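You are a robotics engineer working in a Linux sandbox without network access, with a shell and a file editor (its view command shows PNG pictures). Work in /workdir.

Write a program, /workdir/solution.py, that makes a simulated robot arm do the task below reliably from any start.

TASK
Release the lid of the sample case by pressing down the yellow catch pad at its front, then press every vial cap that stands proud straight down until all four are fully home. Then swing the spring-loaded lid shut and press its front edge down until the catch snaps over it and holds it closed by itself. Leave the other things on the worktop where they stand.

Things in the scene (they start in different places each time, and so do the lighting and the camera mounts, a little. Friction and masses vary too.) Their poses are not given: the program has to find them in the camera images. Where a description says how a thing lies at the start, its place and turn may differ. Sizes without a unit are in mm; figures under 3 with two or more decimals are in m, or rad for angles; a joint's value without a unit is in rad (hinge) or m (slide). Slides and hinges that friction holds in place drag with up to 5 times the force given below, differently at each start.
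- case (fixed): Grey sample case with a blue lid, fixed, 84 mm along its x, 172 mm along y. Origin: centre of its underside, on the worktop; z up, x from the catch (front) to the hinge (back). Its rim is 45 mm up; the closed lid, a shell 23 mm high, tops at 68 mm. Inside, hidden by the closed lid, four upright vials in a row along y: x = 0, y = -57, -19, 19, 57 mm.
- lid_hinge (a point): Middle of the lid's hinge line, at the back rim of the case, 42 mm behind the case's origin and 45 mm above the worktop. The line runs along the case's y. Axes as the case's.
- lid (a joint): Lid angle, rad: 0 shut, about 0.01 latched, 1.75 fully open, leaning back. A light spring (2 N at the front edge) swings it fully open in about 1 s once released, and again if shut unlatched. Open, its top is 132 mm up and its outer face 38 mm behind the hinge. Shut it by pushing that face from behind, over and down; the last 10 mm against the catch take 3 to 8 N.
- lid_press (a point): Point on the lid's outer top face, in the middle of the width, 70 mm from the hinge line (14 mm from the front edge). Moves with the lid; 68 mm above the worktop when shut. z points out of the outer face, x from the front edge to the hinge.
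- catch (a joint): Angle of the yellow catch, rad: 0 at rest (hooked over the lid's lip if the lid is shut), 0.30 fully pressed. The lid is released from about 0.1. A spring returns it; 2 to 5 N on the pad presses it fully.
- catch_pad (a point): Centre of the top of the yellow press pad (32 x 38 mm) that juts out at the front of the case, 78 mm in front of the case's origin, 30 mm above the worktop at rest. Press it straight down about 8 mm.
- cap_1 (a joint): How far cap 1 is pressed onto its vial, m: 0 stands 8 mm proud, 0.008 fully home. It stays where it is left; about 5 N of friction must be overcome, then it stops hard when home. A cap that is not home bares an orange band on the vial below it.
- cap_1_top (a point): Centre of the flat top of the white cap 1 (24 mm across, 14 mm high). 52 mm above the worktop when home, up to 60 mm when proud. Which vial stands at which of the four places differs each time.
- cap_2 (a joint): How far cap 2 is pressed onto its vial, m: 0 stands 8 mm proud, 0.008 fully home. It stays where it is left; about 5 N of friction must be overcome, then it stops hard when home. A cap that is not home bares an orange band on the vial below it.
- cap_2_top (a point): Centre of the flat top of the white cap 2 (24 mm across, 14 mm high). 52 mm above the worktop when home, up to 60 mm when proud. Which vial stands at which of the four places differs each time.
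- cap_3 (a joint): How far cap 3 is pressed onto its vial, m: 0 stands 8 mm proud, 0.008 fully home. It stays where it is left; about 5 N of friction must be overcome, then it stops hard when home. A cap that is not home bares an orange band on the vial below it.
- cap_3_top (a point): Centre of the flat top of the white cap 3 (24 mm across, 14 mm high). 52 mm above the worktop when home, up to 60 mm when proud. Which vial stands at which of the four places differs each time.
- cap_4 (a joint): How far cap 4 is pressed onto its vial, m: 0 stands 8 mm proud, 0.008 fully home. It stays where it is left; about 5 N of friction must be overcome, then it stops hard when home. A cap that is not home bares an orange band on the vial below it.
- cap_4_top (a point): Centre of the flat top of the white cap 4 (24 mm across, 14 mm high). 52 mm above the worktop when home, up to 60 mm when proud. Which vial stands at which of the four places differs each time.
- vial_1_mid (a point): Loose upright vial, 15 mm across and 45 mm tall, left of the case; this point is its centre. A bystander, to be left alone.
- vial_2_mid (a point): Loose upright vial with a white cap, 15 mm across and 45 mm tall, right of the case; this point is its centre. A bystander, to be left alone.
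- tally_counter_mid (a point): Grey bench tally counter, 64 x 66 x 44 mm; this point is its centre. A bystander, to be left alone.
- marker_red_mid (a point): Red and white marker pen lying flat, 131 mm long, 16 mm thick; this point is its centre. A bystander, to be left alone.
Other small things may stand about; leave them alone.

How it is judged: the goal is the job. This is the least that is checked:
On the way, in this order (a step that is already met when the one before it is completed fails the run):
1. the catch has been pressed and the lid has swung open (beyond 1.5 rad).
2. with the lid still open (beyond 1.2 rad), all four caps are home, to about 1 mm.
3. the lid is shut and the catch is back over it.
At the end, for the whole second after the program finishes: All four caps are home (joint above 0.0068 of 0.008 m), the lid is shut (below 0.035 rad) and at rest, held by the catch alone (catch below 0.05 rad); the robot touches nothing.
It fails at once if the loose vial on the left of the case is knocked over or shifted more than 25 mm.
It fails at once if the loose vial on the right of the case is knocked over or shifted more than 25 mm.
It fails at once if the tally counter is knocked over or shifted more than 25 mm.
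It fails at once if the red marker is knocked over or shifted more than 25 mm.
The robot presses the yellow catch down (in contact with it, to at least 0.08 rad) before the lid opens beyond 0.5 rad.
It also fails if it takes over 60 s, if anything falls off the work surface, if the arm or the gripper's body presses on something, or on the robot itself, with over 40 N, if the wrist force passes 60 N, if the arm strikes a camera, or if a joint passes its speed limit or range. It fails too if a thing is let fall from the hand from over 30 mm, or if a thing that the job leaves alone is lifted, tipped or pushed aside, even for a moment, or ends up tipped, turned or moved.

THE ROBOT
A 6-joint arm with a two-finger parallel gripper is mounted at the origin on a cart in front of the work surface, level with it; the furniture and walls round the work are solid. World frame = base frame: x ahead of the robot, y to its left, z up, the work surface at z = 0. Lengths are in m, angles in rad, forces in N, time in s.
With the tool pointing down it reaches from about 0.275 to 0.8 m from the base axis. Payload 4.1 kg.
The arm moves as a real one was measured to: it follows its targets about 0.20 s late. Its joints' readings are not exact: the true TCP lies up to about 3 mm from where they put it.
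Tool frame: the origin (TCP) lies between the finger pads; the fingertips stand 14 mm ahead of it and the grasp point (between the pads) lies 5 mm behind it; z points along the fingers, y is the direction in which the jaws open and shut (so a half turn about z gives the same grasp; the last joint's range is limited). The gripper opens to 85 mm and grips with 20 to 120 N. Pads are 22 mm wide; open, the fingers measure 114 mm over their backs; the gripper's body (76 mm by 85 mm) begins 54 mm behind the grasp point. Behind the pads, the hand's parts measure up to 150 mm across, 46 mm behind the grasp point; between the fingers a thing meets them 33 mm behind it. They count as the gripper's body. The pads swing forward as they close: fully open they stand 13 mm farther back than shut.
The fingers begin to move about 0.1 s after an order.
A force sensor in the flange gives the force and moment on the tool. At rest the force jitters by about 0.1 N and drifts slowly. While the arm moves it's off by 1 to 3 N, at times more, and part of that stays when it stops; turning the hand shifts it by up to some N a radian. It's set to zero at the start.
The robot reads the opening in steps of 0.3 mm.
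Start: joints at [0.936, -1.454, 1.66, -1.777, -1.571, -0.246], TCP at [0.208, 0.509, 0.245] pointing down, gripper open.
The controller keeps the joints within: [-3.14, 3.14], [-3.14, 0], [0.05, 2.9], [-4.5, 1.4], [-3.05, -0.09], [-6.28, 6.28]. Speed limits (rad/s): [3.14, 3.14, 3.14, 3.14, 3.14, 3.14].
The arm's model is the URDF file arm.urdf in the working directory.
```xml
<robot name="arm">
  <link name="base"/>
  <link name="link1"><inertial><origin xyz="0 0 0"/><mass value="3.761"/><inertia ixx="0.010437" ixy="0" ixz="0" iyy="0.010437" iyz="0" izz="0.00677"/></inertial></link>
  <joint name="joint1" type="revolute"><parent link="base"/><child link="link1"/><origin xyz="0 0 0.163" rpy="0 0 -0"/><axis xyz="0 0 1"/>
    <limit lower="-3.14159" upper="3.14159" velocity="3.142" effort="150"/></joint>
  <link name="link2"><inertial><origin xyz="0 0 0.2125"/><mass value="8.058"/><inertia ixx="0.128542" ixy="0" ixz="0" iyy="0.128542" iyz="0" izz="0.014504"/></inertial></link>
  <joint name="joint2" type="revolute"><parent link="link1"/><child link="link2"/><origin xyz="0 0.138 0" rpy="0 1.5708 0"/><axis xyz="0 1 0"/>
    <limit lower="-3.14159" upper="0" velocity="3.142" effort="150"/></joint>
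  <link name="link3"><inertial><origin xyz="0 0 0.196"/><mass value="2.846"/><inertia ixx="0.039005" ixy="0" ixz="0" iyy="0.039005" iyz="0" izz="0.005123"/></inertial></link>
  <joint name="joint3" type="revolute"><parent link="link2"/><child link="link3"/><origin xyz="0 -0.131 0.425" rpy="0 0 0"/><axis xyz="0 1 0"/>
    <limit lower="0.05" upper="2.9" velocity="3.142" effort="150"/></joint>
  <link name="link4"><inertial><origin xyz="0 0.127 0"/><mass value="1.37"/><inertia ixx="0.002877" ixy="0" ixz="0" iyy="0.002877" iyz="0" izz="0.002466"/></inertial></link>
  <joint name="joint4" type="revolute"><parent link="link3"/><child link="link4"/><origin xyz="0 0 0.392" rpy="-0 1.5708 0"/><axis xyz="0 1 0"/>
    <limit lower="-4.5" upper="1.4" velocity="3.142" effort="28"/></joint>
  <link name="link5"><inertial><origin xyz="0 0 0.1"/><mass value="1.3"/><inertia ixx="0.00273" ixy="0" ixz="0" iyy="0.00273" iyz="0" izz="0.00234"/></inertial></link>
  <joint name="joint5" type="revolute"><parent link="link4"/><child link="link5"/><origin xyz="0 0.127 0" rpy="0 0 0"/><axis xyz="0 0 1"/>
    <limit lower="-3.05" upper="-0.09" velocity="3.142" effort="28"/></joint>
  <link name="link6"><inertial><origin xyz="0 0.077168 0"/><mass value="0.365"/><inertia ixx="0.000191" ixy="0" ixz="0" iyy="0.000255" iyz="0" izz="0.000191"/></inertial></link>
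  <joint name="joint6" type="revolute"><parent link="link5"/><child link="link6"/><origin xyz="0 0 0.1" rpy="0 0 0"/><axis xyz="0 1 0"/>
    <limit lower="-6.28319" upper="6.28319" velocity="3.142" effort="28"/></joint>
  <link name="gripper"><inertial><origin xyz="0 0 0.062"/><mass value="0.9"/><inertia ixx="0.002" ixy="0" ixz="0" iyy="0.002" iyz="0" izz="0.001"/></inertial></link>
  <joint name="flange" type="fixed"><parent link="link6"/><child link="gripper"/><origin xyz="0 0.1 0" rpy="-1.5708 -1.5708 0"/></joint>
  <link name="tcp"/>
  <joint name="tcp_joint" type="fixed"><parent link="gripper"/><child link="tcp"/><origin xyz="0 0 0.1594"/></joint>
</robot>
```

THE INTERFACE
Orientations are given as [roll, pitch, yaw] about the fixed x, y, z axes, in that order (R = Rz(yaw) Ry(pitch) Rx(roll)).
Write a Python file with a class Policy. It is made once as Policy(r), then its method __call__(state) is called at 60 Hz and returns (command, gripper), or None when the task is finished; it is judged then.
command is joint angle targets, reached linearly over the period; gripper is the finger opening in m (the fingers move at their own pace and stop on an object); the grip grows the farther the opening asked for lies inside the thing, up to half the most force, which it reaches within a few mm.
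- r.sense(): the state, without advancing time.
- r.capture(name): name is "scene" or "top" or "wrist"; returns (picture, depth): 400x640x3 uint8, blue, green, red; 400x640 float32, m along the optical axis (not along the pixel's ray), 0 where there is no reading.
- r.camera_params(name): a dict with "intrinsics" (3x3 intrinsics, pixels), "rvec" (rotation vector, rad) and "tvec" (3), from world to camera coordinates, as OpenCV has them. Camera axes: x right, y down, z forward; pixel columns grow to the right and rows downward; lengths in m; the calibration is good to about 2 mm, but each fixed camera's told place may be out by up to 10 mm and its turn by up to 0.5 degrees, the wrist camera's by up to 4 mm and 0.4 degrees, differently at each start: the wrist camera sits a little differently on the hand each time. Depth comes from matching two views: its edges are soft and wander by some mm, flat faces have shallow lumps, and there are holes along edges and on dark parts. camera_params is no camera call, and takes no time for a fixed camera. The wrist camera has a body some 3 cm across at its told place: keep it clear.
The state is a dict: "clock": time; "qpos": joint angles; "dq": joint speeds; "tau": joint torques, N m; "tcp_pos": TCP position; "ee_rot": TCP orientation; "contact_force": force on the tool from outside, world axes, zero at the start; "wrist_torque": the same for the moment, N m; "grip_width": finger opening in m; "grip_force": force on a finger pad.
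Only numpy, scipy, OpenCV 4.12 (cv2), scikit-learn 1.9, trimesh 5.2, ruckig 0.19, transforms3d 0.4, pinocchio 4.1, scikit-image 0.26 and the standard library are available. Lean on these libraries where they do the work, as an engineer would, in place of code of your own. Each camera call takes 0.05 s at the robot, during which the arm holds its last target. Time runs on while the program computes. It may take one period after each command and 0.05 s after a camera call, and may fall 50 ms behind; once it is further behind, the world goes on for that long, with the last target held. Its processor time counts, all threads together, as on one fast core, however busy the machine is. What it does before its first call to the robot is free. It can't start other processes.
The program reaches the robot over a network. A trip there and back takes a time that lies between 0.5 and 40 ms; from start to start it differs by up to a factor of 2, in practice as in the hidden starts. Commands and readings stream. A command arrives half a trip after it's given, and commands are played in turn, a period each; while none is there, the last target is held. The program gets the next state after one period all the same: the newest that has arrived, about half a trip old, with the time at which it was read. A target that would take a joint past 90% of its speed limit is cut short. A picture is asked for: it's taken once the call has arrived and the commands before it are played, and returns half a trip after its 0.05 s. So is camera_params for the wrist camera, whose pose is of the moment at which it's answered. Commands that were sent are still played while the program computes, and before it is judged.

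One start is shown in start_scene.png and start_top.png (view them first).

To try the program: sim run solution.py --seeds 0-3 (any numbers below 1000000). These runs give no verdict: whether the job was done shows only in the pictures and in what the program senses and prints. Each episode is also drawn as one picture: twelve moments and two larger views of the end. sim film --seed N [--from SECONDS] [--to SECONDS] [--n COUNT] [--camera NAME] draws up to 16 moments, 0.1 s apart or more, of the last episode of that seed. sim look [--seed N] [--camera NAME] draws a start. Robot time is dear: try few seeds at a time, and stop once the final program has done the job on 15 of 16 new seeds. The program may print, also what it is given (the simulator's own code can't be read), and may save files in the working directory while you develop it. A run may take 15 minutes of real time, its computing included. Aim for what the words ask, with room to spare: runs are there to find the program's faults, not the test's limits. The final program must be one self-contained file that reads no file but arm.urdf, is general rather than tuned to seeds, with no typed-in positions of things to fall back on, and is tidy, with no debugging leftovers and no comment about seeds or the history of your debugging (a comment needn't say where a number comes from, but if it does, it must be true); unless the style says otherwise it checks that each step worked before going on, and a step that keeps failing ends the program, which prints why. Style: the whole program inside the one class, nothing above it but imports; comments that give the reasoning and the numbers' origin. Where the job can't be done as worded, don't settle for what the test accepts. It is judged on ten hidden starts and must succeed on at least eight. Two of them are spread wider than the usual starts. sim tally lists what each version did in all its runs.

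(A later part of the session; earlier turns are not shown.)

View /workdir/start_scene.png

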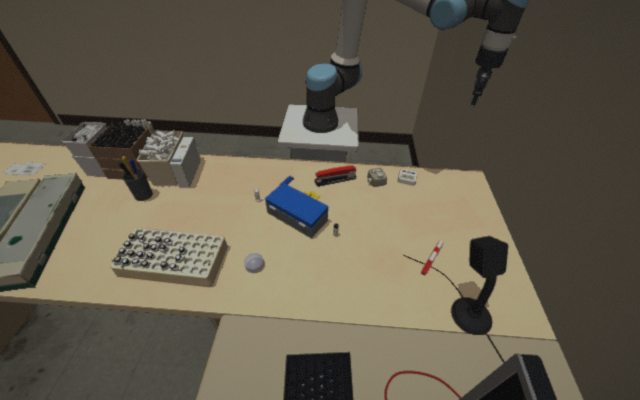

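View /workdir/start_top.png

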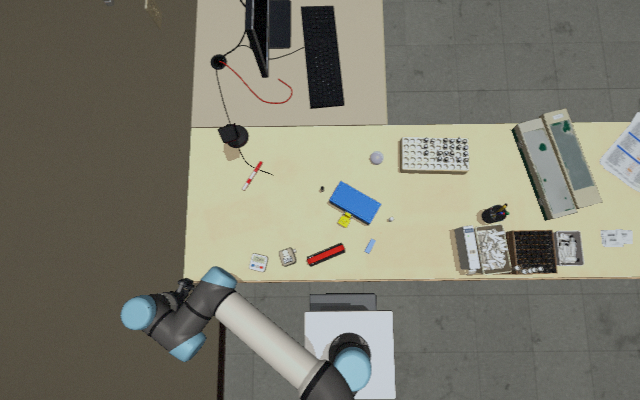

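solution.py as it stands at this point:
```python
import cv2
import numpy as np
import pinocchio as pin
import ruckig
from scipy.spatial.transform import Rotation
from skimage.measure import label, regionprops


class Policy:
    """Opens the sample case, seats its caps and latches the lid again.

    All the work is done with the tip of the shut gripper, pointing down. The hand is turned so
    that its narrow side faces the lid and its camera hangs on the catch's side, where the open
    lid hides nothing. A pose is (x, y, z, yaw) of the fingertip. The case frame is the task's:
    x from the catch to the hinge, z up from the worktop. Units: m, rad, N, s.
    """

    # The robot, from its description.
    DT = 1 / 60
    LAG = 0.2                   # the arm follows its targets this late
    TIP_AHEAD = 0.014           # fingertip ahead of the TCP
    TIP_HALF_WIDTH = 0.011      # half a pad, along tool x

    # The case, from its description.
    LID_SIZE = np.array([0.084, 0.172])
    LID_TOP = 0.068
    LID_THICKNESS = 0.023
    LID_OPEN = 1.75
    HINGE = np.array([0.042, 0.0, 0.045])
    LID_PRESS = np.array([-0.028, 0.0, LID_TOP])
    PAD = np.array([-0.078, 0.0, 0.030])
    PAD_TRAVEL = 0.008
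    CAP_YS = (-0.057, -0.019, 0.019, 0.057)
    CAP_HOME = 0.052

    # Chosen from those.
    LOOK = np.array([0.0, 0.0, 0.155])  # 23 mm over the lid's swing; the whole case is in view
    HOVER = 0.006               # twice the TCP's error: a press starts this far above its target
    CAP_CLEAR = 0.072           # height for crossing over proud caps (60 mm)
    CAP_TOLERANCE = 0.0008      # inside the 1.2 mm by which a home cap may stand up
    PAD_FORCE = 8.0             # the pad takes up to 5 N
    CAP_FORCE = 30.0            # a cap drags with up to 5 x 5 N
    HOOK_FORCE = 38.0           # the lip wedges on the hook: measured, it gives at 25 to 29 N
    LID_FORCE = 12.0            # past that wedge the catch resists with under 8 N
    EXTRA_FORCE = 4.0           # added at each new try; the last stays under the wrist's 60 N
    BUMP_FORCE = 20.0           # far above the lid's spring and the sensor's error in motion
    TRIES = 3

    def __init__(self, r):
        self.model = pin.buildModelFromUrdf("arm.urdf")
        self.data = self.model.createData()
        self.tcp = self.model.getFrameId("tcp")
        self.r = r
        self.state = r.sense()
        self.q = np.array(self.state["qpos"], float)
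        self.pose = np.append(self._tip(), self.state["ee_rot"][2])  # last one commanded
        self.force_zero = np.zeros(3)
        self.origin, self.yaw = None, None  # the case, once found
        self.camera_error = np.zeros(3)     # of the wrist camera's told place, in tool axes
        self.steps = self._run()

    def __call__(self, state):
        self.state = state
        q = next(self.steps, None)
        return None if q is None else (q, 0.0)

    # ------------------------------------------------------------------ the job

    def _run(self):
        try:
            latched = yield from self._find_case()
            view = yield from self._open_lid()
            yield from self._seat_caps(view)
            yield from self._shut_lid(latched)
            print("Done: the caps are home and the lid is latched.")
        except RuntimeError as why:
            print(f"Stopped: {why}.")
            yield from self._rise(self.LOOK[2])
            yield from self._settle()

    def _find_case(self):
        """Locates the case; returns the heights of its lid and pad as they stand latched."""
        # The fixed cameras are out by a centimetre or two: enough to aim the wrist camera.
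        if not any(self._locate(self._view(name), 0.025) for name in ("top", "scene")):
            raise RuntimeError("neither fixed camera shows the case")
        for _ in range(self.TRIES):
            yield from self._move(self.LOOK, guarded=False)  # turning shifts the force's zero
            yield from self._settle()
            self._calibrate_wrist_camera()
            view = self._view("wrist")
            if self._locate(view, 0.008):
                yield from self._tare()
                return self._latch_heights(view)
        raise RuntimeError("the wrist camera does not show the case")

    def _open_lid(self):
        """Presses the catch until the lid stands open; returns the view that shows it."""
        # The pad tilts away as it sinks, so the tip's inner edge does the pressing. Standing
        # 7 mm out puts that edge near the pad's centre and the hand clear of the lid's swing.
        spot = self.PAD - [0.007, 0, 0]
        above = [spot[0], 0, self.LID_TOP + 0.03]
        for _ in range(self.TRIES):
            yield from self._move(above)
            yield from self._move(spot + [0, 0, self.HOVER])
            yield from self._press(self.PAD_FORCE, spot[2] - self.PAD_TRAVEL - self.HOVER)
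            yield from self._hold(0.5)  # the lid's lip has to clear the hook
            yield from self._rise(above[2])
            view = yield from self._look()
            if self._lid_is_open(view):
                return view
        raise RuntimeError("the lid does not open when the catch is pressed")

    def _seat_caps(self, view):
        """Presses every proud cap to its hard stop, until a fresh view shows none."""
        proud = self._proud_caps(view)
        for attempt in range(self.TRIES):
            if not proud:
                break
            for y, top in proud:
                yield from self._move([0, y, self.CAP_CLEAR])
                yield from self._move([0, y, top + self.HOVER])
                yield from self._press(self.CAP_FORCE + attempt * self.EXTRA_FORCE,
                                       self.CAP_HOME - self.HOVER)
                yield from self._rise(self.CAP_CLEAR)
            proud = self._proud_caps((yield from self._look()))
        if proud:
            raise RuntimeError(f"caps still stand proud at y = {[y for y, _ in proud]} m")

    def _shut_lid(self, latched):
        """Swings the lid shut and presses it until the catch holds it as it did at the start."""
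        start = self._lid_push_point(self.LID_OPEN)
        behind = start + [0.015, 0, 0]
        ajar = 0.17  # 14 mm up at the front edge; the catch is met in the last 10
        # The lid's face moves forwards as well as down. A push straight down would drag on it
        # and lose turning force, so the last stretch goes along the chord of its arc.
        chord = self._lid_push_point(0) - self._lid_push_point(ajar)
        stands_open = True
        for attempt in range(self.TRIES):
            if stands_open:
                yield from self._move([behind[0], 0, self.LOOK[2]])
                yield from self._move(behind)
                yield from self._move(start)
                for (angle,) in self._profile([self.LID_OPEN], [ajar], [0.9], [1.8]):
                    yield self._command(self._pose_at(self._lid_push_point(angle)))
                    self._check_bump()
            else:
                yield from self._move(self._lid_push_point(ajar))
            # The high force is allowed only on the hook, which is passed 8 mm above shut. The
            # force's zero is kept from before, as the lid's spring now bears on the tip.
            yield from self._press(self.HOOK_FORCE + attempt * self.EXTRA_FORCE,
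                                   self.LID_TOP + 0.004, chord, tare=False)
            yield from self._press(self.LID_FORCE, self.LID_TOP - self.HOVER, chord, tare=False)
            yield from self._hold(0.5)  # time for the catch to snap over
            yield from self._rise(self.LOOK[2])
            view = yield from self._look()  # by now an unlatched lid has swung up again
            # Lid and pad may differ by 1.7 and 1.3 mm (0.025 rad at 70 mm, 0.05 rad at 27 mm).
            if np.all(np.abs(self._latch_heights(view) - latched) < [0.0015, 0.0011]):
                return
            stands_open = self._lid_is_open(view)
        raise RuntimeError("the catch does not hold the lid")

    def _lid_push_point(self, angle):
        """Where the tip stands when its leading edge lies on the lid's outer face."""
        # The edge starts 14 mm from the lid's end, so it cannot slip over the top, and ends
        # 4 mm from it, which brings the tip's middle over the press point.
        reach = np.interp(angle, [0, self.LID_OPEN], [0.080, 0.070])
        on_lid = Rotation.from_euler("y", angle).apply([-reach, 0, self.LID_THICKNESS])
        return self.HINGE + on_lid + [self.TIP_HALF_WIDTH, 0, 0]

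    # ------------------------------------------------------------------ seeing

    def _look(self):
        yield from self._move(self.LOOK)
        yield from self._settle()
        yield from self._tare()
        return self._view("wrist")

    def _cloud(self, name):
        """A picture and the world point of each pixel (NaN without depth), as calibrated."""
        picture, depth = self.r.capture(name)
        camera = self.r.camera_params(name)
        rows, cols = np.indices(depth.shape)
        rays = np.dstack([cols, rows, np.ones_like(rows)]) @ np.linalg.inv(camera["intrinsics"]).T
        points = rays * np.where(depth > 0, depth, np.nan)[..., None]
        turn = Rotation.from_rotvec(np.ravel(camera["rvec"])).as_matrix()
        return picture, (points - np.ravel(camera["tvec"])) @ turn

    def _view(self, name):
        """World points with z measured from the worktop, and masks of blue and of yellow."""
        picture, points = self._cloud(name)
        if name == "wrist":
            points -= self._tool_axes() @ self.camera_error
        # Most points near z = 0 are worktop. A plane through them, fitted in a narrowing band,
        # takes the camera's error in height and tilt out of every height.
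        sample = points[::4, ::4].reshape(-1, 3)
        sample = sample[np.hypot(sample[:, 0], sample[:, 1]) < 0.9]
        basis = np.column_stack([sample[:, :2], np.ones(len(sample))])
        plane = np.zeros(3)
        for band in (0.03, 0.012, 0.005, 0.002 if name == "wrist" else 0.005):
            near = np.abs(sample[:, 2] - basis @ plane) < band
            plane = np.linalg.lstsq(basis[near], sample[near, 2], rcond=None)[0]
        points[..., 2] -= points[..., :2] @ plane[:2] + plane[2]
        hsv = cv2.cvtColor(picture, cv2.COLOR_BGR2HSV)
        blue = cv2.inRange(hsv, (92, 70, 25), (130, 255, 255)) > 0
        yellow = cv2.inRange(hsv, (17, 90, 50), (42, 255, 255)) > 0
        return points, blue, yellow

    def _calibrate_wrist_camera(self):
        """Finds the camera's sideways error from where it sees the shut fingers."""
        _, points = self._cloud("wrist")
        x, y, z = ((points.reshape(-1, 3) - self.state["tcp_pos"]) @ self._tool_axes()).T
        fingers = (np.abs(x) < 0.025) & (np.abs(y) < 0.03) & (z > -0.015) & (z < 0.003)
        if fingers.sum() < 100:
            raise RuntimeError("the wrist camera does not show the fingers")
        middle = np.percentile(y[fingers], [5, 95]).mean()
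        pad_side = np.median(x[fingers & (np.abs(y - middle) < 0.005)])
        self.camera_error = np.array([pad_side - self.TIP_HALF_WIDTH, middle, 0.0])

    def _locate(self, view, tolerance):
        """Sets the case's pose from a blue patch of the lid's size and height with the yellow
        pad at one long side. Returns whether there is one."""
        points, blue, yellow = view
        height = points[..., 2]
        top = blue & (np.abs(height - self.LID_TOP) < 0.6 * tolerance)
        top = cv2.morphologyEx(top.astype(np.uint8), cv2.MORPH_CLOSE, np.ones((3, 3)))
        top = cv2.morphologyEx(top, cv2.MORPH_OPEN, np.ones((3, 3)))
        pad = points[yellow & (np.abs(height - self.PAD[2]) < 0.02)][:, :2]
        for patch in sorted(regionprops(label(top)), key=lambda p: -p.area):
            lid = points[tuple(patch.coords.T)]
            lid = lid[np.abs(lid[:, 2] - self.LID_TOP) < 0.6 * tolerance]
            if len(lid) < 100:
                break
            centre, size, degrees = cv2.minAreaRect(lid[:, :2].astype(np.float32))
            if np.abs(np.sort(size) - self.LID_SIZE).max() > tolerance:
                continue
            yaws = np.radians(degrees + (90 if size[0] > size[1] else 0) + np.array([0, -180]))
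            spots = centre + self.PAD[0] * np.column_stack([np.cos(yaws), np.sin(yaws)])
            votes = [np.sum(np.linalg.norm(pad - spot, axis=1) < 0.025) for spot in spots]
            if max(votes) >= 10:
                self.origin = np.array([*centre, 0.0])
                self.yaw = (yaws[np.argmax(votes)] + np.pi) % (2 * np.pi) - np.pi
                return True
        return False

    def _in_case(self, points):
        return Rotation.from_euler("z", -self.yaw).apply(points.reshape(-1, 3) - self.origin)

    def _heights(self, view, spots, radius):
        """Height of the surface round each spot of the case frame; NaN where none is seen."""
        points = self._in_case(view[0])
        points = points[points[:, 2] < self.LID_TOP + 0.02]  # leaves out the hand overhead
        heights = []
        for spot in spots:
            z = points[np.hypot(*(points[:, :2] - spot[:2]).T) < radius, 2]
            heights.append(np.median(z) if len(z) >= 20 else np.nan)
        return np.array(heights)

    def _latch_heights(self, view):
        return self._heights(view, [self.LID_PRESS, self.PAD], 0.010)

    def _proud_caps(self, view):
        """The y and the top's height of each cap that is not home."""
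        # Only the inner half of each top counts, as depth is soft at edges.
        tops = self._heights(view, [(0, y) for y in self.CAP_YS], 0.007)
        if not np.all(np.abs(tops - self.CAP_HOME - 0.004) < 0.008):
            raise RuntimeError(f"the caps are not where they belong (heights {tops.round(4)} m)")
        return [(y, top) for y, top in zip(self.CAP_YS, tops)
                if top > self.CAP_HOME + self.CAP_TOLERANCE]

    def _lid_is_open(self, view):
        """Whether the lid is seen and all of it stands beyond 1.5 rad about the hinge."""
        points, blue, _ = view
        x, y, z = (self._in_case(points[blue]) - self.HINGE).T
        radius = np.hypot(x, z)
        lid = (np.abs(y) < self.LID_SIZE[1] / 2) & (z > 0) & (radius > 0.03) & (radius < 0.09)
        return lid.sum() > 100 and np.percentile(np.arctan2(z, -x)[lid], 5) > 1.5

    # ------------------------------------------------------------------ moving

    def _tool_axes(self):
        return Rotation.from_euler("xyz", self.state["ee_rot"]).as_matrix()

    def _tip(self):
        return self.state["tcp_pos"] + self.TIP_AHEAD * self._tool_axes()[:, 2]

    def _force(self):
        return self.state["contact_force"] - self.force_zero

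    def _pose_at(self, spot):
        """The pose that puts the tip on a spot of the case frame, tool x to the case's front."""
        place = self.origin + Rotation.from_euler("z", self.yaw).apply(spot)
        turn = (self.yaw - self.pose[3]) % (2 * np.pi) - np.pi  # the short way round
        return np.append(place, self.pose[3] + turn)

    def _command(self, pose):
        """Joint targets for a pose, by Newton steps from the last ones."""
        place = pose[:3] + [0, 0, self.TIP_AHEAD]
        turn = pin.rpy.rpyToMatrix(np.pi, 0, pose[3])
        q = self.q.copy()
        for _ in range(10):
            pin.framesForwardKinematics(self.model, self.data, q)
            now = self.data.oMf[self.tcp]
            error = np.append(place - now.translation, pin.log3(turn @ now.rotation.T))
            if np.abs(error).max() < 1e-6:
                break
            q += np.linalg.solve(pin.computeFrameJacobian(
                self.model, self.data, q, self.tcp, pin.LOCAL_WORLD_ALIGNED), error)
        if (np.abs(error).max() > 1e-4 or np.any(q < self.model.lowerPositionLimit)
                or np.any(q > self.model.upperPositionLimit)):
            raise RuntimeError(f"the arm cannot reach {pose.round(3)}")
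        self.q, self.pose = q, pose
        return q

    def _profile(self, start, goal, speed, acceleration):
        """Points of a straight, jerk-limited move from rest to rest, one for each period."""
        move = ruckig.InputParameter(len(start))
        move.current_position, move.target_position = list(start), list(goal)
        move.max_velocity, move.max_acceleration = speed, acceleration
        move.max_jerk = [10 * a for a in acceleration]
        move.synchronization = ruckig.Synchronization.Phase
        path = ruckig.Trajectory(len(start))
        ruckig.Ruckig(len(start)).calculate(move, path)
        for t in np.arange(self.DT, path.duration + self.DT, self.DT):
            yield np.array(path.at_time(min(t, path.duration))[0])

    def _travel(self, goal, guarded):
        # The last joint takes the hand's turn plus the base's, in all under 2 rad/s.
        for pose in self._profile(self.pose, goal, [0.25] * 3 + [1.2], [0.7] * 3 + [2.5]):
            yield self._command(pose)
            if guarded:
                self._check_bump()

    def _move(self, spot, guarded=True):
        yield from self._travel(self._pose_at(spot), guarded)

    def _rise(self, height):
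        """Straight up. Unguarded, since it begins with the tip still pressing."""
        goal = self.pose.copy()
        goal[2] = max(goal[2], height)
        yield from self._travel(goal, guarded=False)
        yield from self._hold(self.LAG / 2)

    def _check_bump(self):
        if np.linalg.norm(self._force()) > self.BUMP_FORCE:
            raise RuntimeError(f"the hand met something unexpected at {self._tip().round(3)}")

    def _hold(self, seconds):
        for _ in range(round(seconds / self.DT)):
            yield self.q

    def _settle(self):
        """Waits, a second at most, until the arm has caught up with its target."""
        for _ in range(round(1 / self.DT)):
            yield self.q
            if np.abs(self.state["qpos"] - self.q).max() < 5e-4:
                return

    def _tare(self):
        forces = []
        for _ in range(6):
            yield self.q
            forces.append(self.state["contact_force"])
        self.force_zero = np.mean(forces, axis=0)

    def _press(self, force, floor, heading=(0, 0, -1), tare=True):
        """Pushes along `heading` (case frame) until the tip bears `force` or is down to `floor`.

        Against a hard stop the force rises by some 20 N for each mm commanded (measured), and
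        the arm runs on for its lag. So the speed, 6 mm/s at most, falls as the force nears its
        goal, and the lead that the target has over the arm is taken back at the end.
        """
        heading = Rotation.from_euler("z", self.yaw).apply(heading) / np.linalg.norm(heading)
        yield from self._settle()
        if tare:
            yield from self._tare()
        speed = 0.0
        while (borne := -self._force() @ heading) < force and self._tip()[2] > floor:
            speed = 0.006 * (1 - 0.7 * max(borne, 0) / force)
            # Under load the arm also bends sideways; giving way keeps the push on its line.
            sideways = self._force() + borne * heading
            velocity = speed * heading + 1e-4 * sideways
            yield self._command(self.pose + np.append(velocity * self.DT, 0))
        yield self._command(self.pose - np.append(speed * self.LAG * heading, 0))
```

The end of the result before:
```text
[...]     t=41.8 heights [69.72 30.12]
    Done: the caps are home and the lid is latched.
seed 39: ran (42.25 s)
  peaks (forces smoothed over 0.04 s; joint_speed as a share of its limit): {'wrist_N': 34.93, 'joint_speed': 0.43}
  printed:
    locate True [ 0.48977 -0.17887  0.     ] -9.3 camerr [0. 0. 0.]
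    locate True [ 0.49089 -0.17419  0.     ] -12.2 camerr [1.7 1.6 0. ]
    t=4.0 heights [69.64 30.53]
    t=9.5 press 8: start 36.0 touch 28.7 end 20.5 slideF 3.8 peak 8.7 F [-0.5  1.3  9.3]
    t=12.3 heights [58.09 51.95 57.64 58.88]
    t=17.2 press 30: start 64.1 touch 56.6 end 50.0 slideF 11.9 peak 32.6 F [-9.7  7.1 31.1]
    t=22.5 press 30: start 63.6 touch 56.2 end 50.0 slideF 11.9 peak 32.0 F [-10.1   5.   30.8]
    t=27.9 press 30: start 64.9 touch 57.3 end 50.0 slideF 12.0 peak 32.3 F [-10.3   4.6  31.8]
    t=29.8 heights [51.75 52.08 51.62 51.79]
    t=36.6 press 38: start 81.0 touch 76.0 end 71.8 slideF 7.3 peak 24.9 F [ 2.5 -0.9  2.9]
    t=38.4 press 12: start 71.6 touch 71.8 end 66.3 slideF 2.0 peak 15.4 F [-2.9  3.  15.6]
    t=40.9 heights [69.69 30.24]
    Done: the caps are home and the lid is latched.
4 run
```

```bash
cd /workdir; python3 - <<'E'
s=open('solution.py').read()
def rep(a,b):
    global s
    assert s.count(a)==1,a
    s=s.replace(a,b)
rep("CAP_TOLERANCE = 0.0008      # inside the 1.2 mm by which a home cap may stand up","CAP_TOLERANCE = 0.001       # the task's; the camera reads home caps to about 0.5 mm")
rep("it gives at 25 to 29 N","it gives at 21 to 29 N")
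rep("    TRIES = 3\n","    TRIES = 3\n    TIME_LIMIT = 60.0\n")
rep("""    def _find_case(self):""","""    def _tries(self, seconds):
        \"\"\"Numbers the tries at a step; one of that length is repeated only if time remains.\"\"\"
        for attempt in range(self.TRIES):
            if attempt and self.state["clock"] + seconds > self.TIME_LIMIT:
                return
            yield attempt

    def _find_case(self):""")
rep("""        for _ in range(self.TRIES):
            yield from self._move(self.LOOK, g""","""        for _ in self._tries(1):
            yield from self._move(self.LOOK, g""")
rep("""        for _ in range(self.TRIES):
            yield from self._move(above)""","""        for _ in self._tries(9):
            yield from self._move(above)""")
rep("""        for attempt in range(self.TRIES):
            if not proud""","""        for attempt in self._tries(8):
            if not proud""")
rep("""        for attempt in range(self.TRIES):
            if stands_open""","""        for attempt in self._tries(12):
            if stands_open""")
rep("""            # Lid and pad may differ by 1.7 and 1.3 mm (0.025 rad at 70 mm, 0.05 rad at 27 mm).
""","""            # The task allows the lid 0.025 rad more than latched, 1.75 mm at the press point,
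            # and the catch 0.05 rad, 1.3 mm at the pad. These bounds lie inside both.
""")
rep("yield from self._hold(self.LAG / 2)","yield from self._hold(self.LAG / 2)  # so that the next move does not cut the corner")
open('solution.py','w').write(s)
E
python3 -c "
from scipy.spatial.transform import Rotation as R;import numpy as np
print(R.from_euler('z',1.).apply(np.zeros((0,3))).shape)"; awk 'length>100' solution.py; sim run solution.py --seeds 5000-5007
```

```text
(0, 3)
seed 5000: ran (41.92 s)
  peaks (forces smoothed over 0.04 s; joint_speed as a share of its limit): {'wrist_N': 34.27, 'joint_speed': 0.58}
  printed:
    Done: the caps are home and the lid is latched.
seed 5001: ran (42.38 s)
  peaks (forces smoothed over 0.04 s; joint_speed as a share of its limit): {'wrist_N': 34.31, 'joint_speed': 0.42}
  printed:
    Done: the caps are home and the lid is latched.
seed 5002: ran (42.57 s)
  peaks (forces smoothed over 0.04 s; joint_speed as a share of its limit): {'wrist_N': 34.38, 'joint_speed': 0.5}
  printed:
    Done: the caps are home and the lid is latched.
seed 5003: ran (42.92 s)
  peaks (forces smoothed over 0.04 s; joint_speed as a share of its limit): {'wrist_N': 33.58, 'joint_speed': 0.5}
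  printed:
    Done: the caps are home and the lid is latched.
seed 5004: ran (42.18 s)
  peaks (forces smoothed over 0.04 s; joint_speed as a share of its limit): {'wrist_N': 34.15, 'joint_speed': 0.52}
  printed:
    Done: the caps are home and the lid is latched.
seed 5005: ran (42.94 s)
  peaks (forces smoothed over 0.04 s; joint_speed as a share of its limit): {'wrist_N': 33.59, 'joint_speed': 0.52}
  printed:
    Done: the caps are home and the lid is latched.
seed 5006: ran (41.85 s)
  peaks (forces smoothed over 0.04 s; joint_speed as a share of its limit): {'wrist_N': 34.94, 'joint_speed': 0.53}
  printed:
    Done: the caps are home and the lid is latched.
seed 5007: ran (42.25 s)
  peaks (forces smoothed over 0.04 s; joint_speed as a share of its limit): {'wrist_N': 34.02, 'joint_speed': 0.54}
  printed:
    Done: the caps are home and the lid is latched.
seed 5000 drawn, picture: /workdir/pics/film_56_5000.png
seed 5001 drawn, picture: /workdir/pics/film_56_5001.png
seed 5002 drawn, picture: /workdir/pics/film_56_5002.png
seed 5003 drawn, picture: /workdir/pics/film_56_5003.png
seed 5004 drawn, picture: /workdir/pics/film_56_5004.png
seed 5005 drawn, picture: /workdir/pics/film_56_5005.png
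seed 5006 drawn, picture: /workdir/pics/film_56_5006.png
seed 5007 drawn, picture: /workdir/pics/film_56_5007.png
8 run
```

```bash
cd /workdir; sim run solution.py --seeds 5008-5015 | grep -v -e drawn -e printed; python3 - <<'E'
import cv2,glob,numpy as np
fs=[sorted(glob.glob(f'pics/film_*_{s}.png'))[-1] for s in range(5000,5016)]
I=[cv2.imread(f) for f in fs]
w=[cv2.resize(i[675:,:600],(440,330),interpolation=cv2.INTER_AREA) for i in I]
cv2.imwrite('m.png',np.vstack([np.hstack(w[k:k+4]) for k in range(0,16,4)]))
d=[]
for i in I:
    a,b=i[60:200,:300],i[510:650,900:1200]
    x=cv2.addWeighted(a,.5,b,.5,0); x[cv2.absdiff(a,b).max(2)>45]=(255,0,255)
    d.append(cv2.resize(x,None,fx=1.6,fy=1.6))
cv2.imwrite('m2.png',np.vstack([np.hstack(d[k:k+4]) for k in range(0,16,4)]))
E
sim tally
```

View /workdir/m.png

View /workdir/m2.png

```text
seed 5008: ran (42.55 s)
  peaks (forces smoothed over 0.04 s; joint_speed as a share of its limit): {'wrist_N': 34.08, 'joint_speed': 0.57}
    Done: the caps are home and the lid is latched.
seed 5009: ran (41.97 s)
  peaks (forces smoothed over 0.04 s; joint_speed as a share of its limit): {'wrist_N': 34.43, 'joint_speed': 0.57}
    Done: the caps are home and the lid is latched.
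seed 5010: ran (43.01 s)
  peaks (forces smoothed over 0.04 s; joint_speed as a share of its limit): {'wrist_N': 33.76, 'joint_speed': 0.45}
    Done: the caps are home and the lid is latched.
seed 5011: ran (41.41 s)
  peaks (forces smoothed over 0.04 s; joint_speed as a share of its limit): {'wrist_N': 36.19, 'joint_speed': 0.56}
    Done: the caps are home and the lid is latched.
seed 5012: ran (43.63 s)
  peaks (forces smoothed over 0.04 s; joint_speed as a share of its limit): {'wrist_N': 34.54, 'joint_speed': 0.57}
    Done: the caps are home and the lid is latched.
seed 5013: ran (41.75 s)
  peaks (forces smoothed over 0.04 s; joint_speed as a share of its limit): {'wrist_N': 34.62, 'joint_speed': 0.5}
    Done: the caps are home and the lid is latched.
seed 5014: ran (41.99 s)
  peaks (forces smoothed over 0.04 s; joint_speed as a share of its limit): {'wrist_N': 34.4, 'joint_speed': 0.56}
    Done: the caps are home and the lid is latched.
seed 5015: ran (41.87 s)
  peaks (forces smoothed over 0.04 s; joint_speed as a share of its limit): {'wrist_N': 34.74, 'joint_speed': 0.49}
    Done: the caps are home and the lid is latched.
8 run
version 1, dev/probe0.py: 1 runs, on seeds 1; peak wrist force 0 N, highest fall 0 mm, largest shift of a thing to be left alone 0 mm
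version 2, dev/p1.py: 1 runs, on seeds 1; peak wrist force 40 N, highest fall 0 mm, largest shift of a thing to be left alone 0 mm
version 3, dev/dbg.py: 2 runs, on seeds 1-2; peak wrist force 12 N, highest fall 0 mm, largest shift of a thing to be left alone 0 mm
version 4, dev/dbg.py: 2 runs, on seeds 1-2; peak wrist force 41 N, highest fall 0 mm, largest shift of a thing to be left alone 0 mm
version 5, dev/p2.py: 1 runs, on seeds 1; peak wrist force 41 N, highest fall 0 mm, largest shift of a thing to be left alone 0 mm
version 6, dev/p3.py: 4 runs, on seeds 1-4; peak wrist force 28 N, highest fall 0 mm, largest shift of a thing to be left alone 0 mm
version 7, dev/p4.py: 30 runs, on seeds 10-39; peak wrist force 0 N, highest fall 0 mm, largest shift of a thing to be left alone 0 mm
version 8, dev/dbg.py: 7 runs, on seeds 1,5-6,11,25,31,39; peak wrist force 35 N, highest fall 0 mm, largest shift of a thing to be left alone 0 mm
version 9, solution.py as it stands: 16 runs, on seeds 5000-5015; peak wrist force 36 N, highest fall 0 mm, largest shift of a thing to be left alone 0 mm
```

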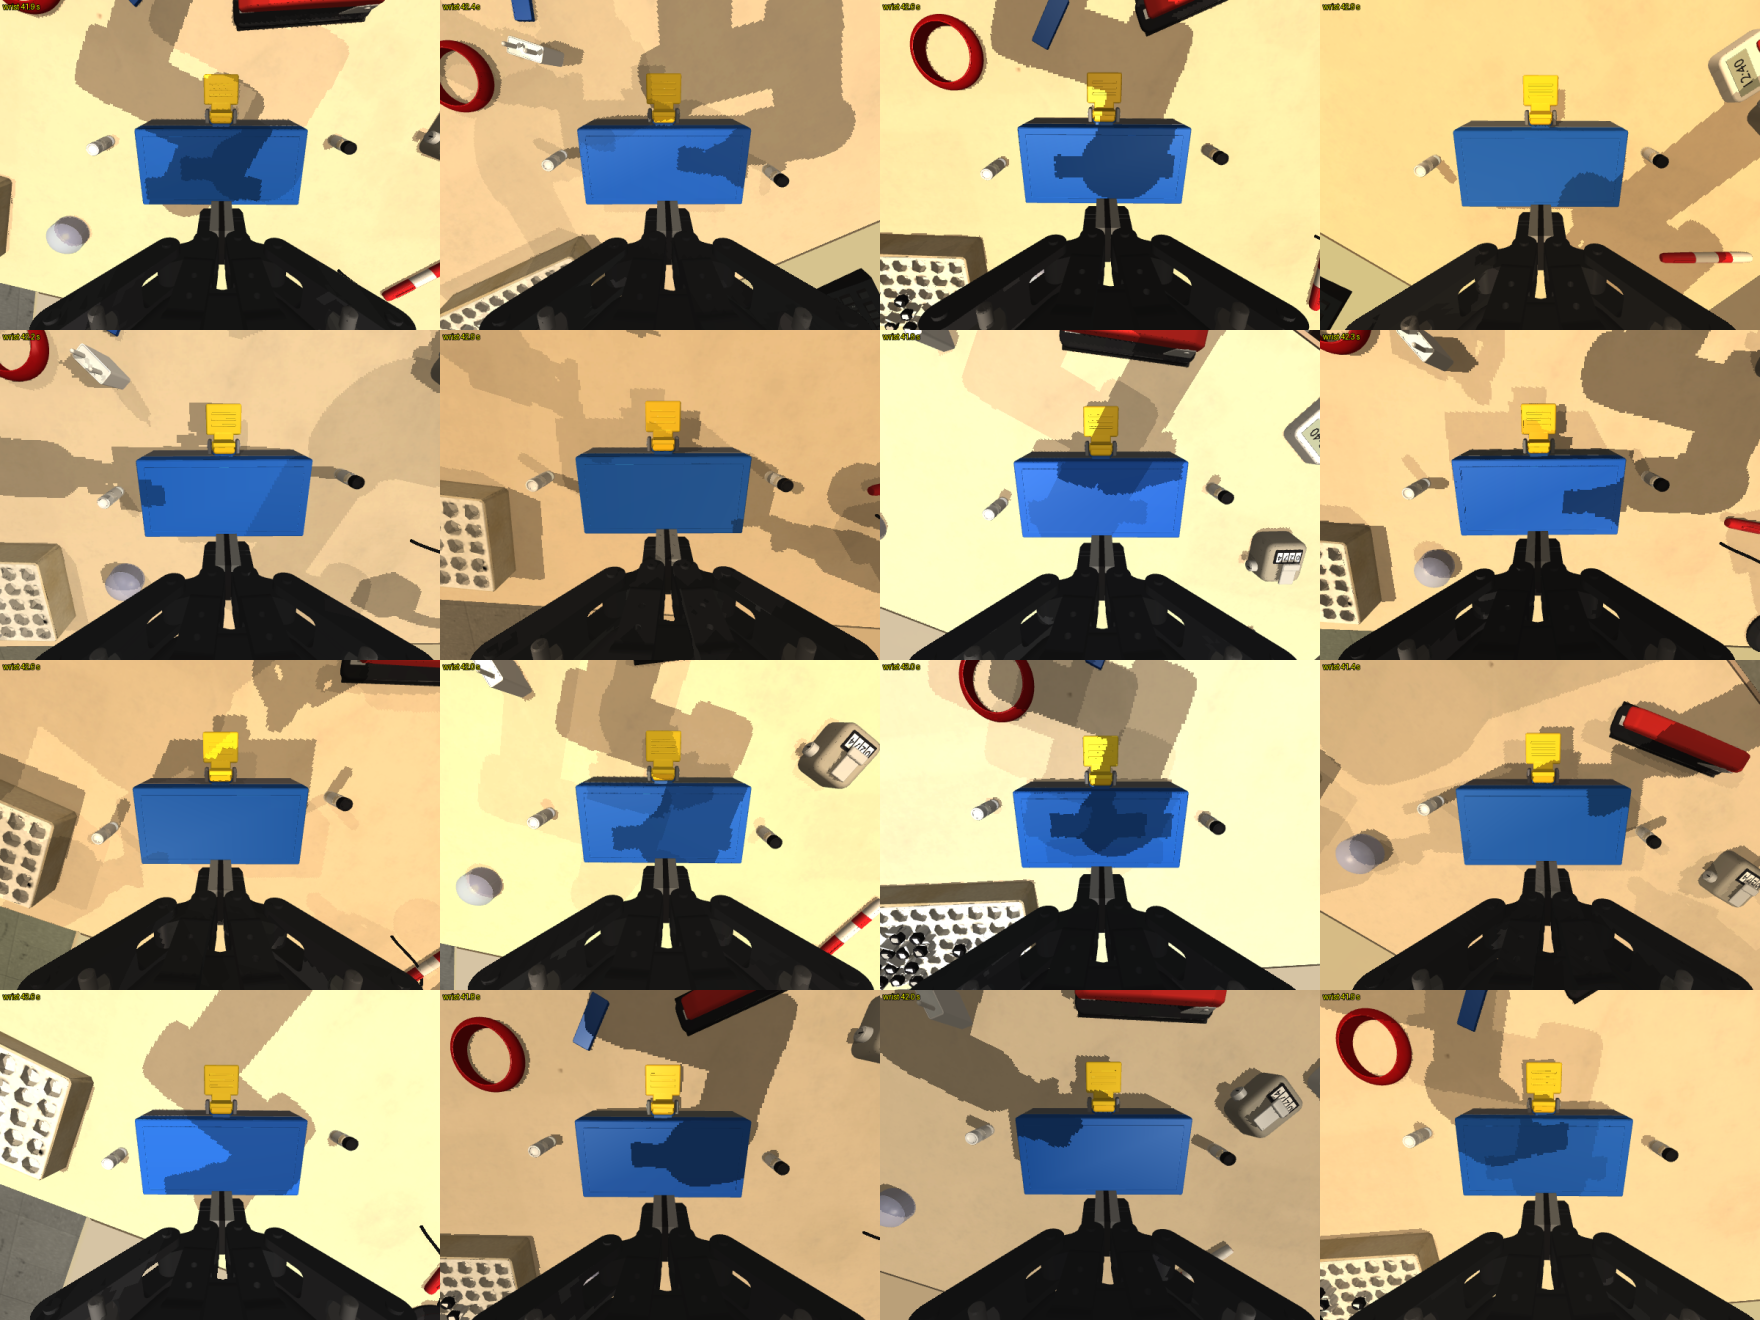

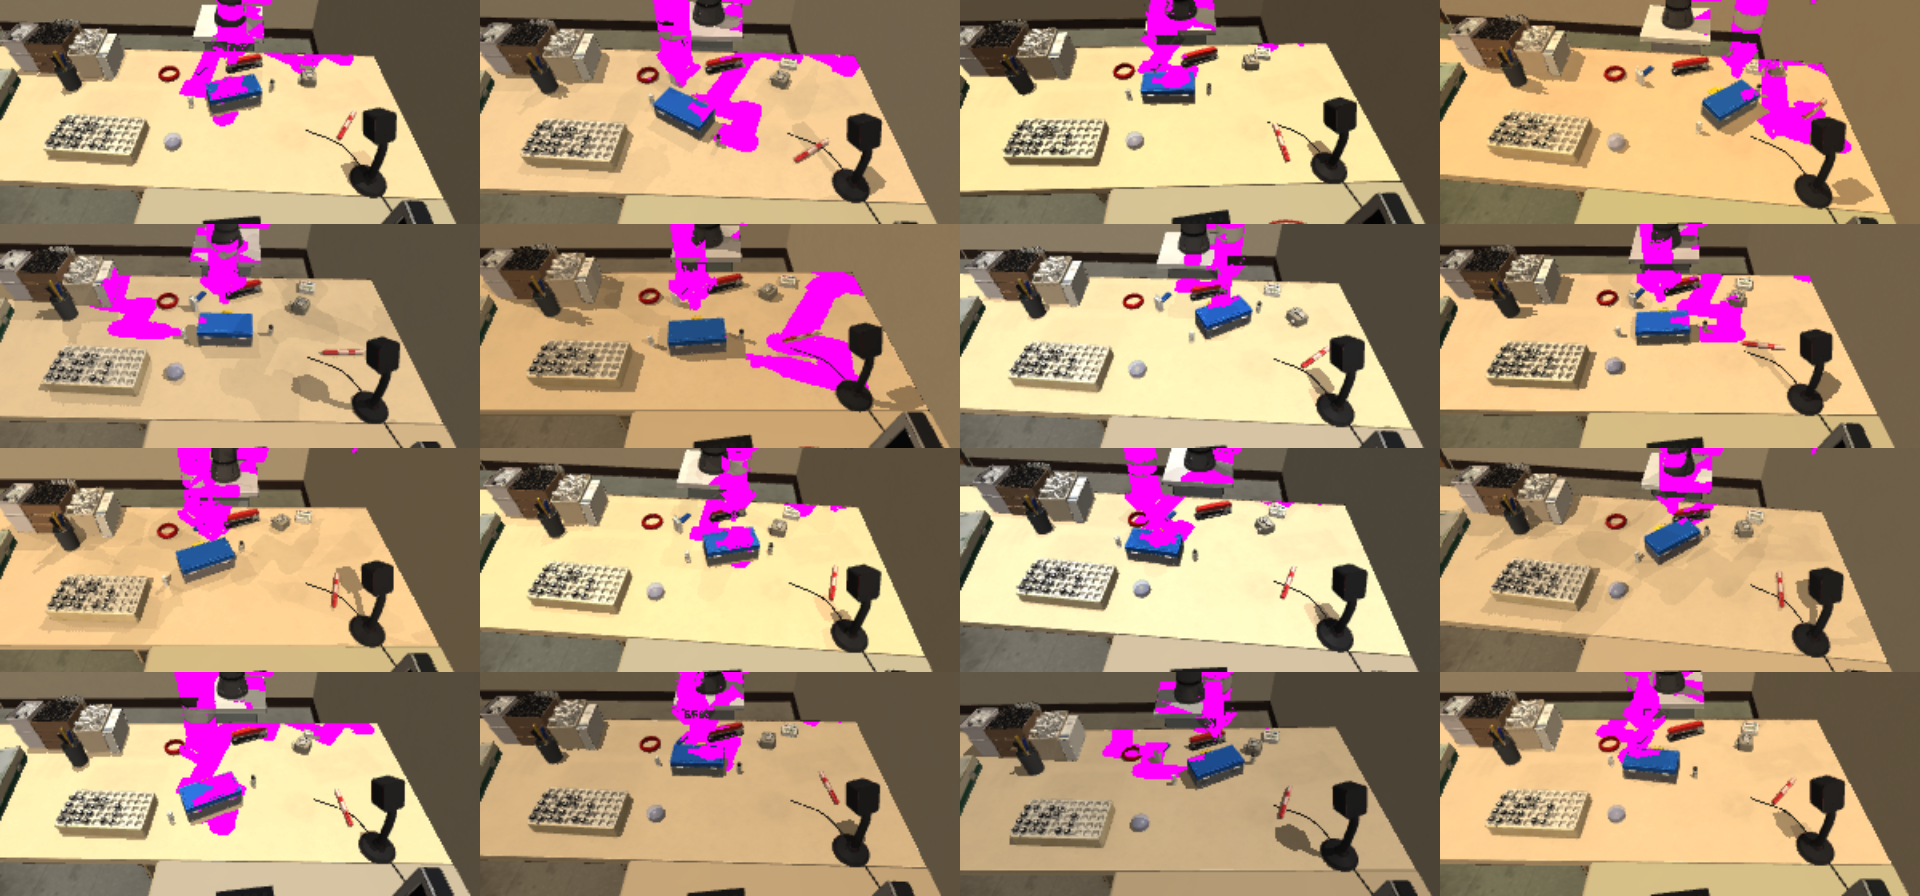

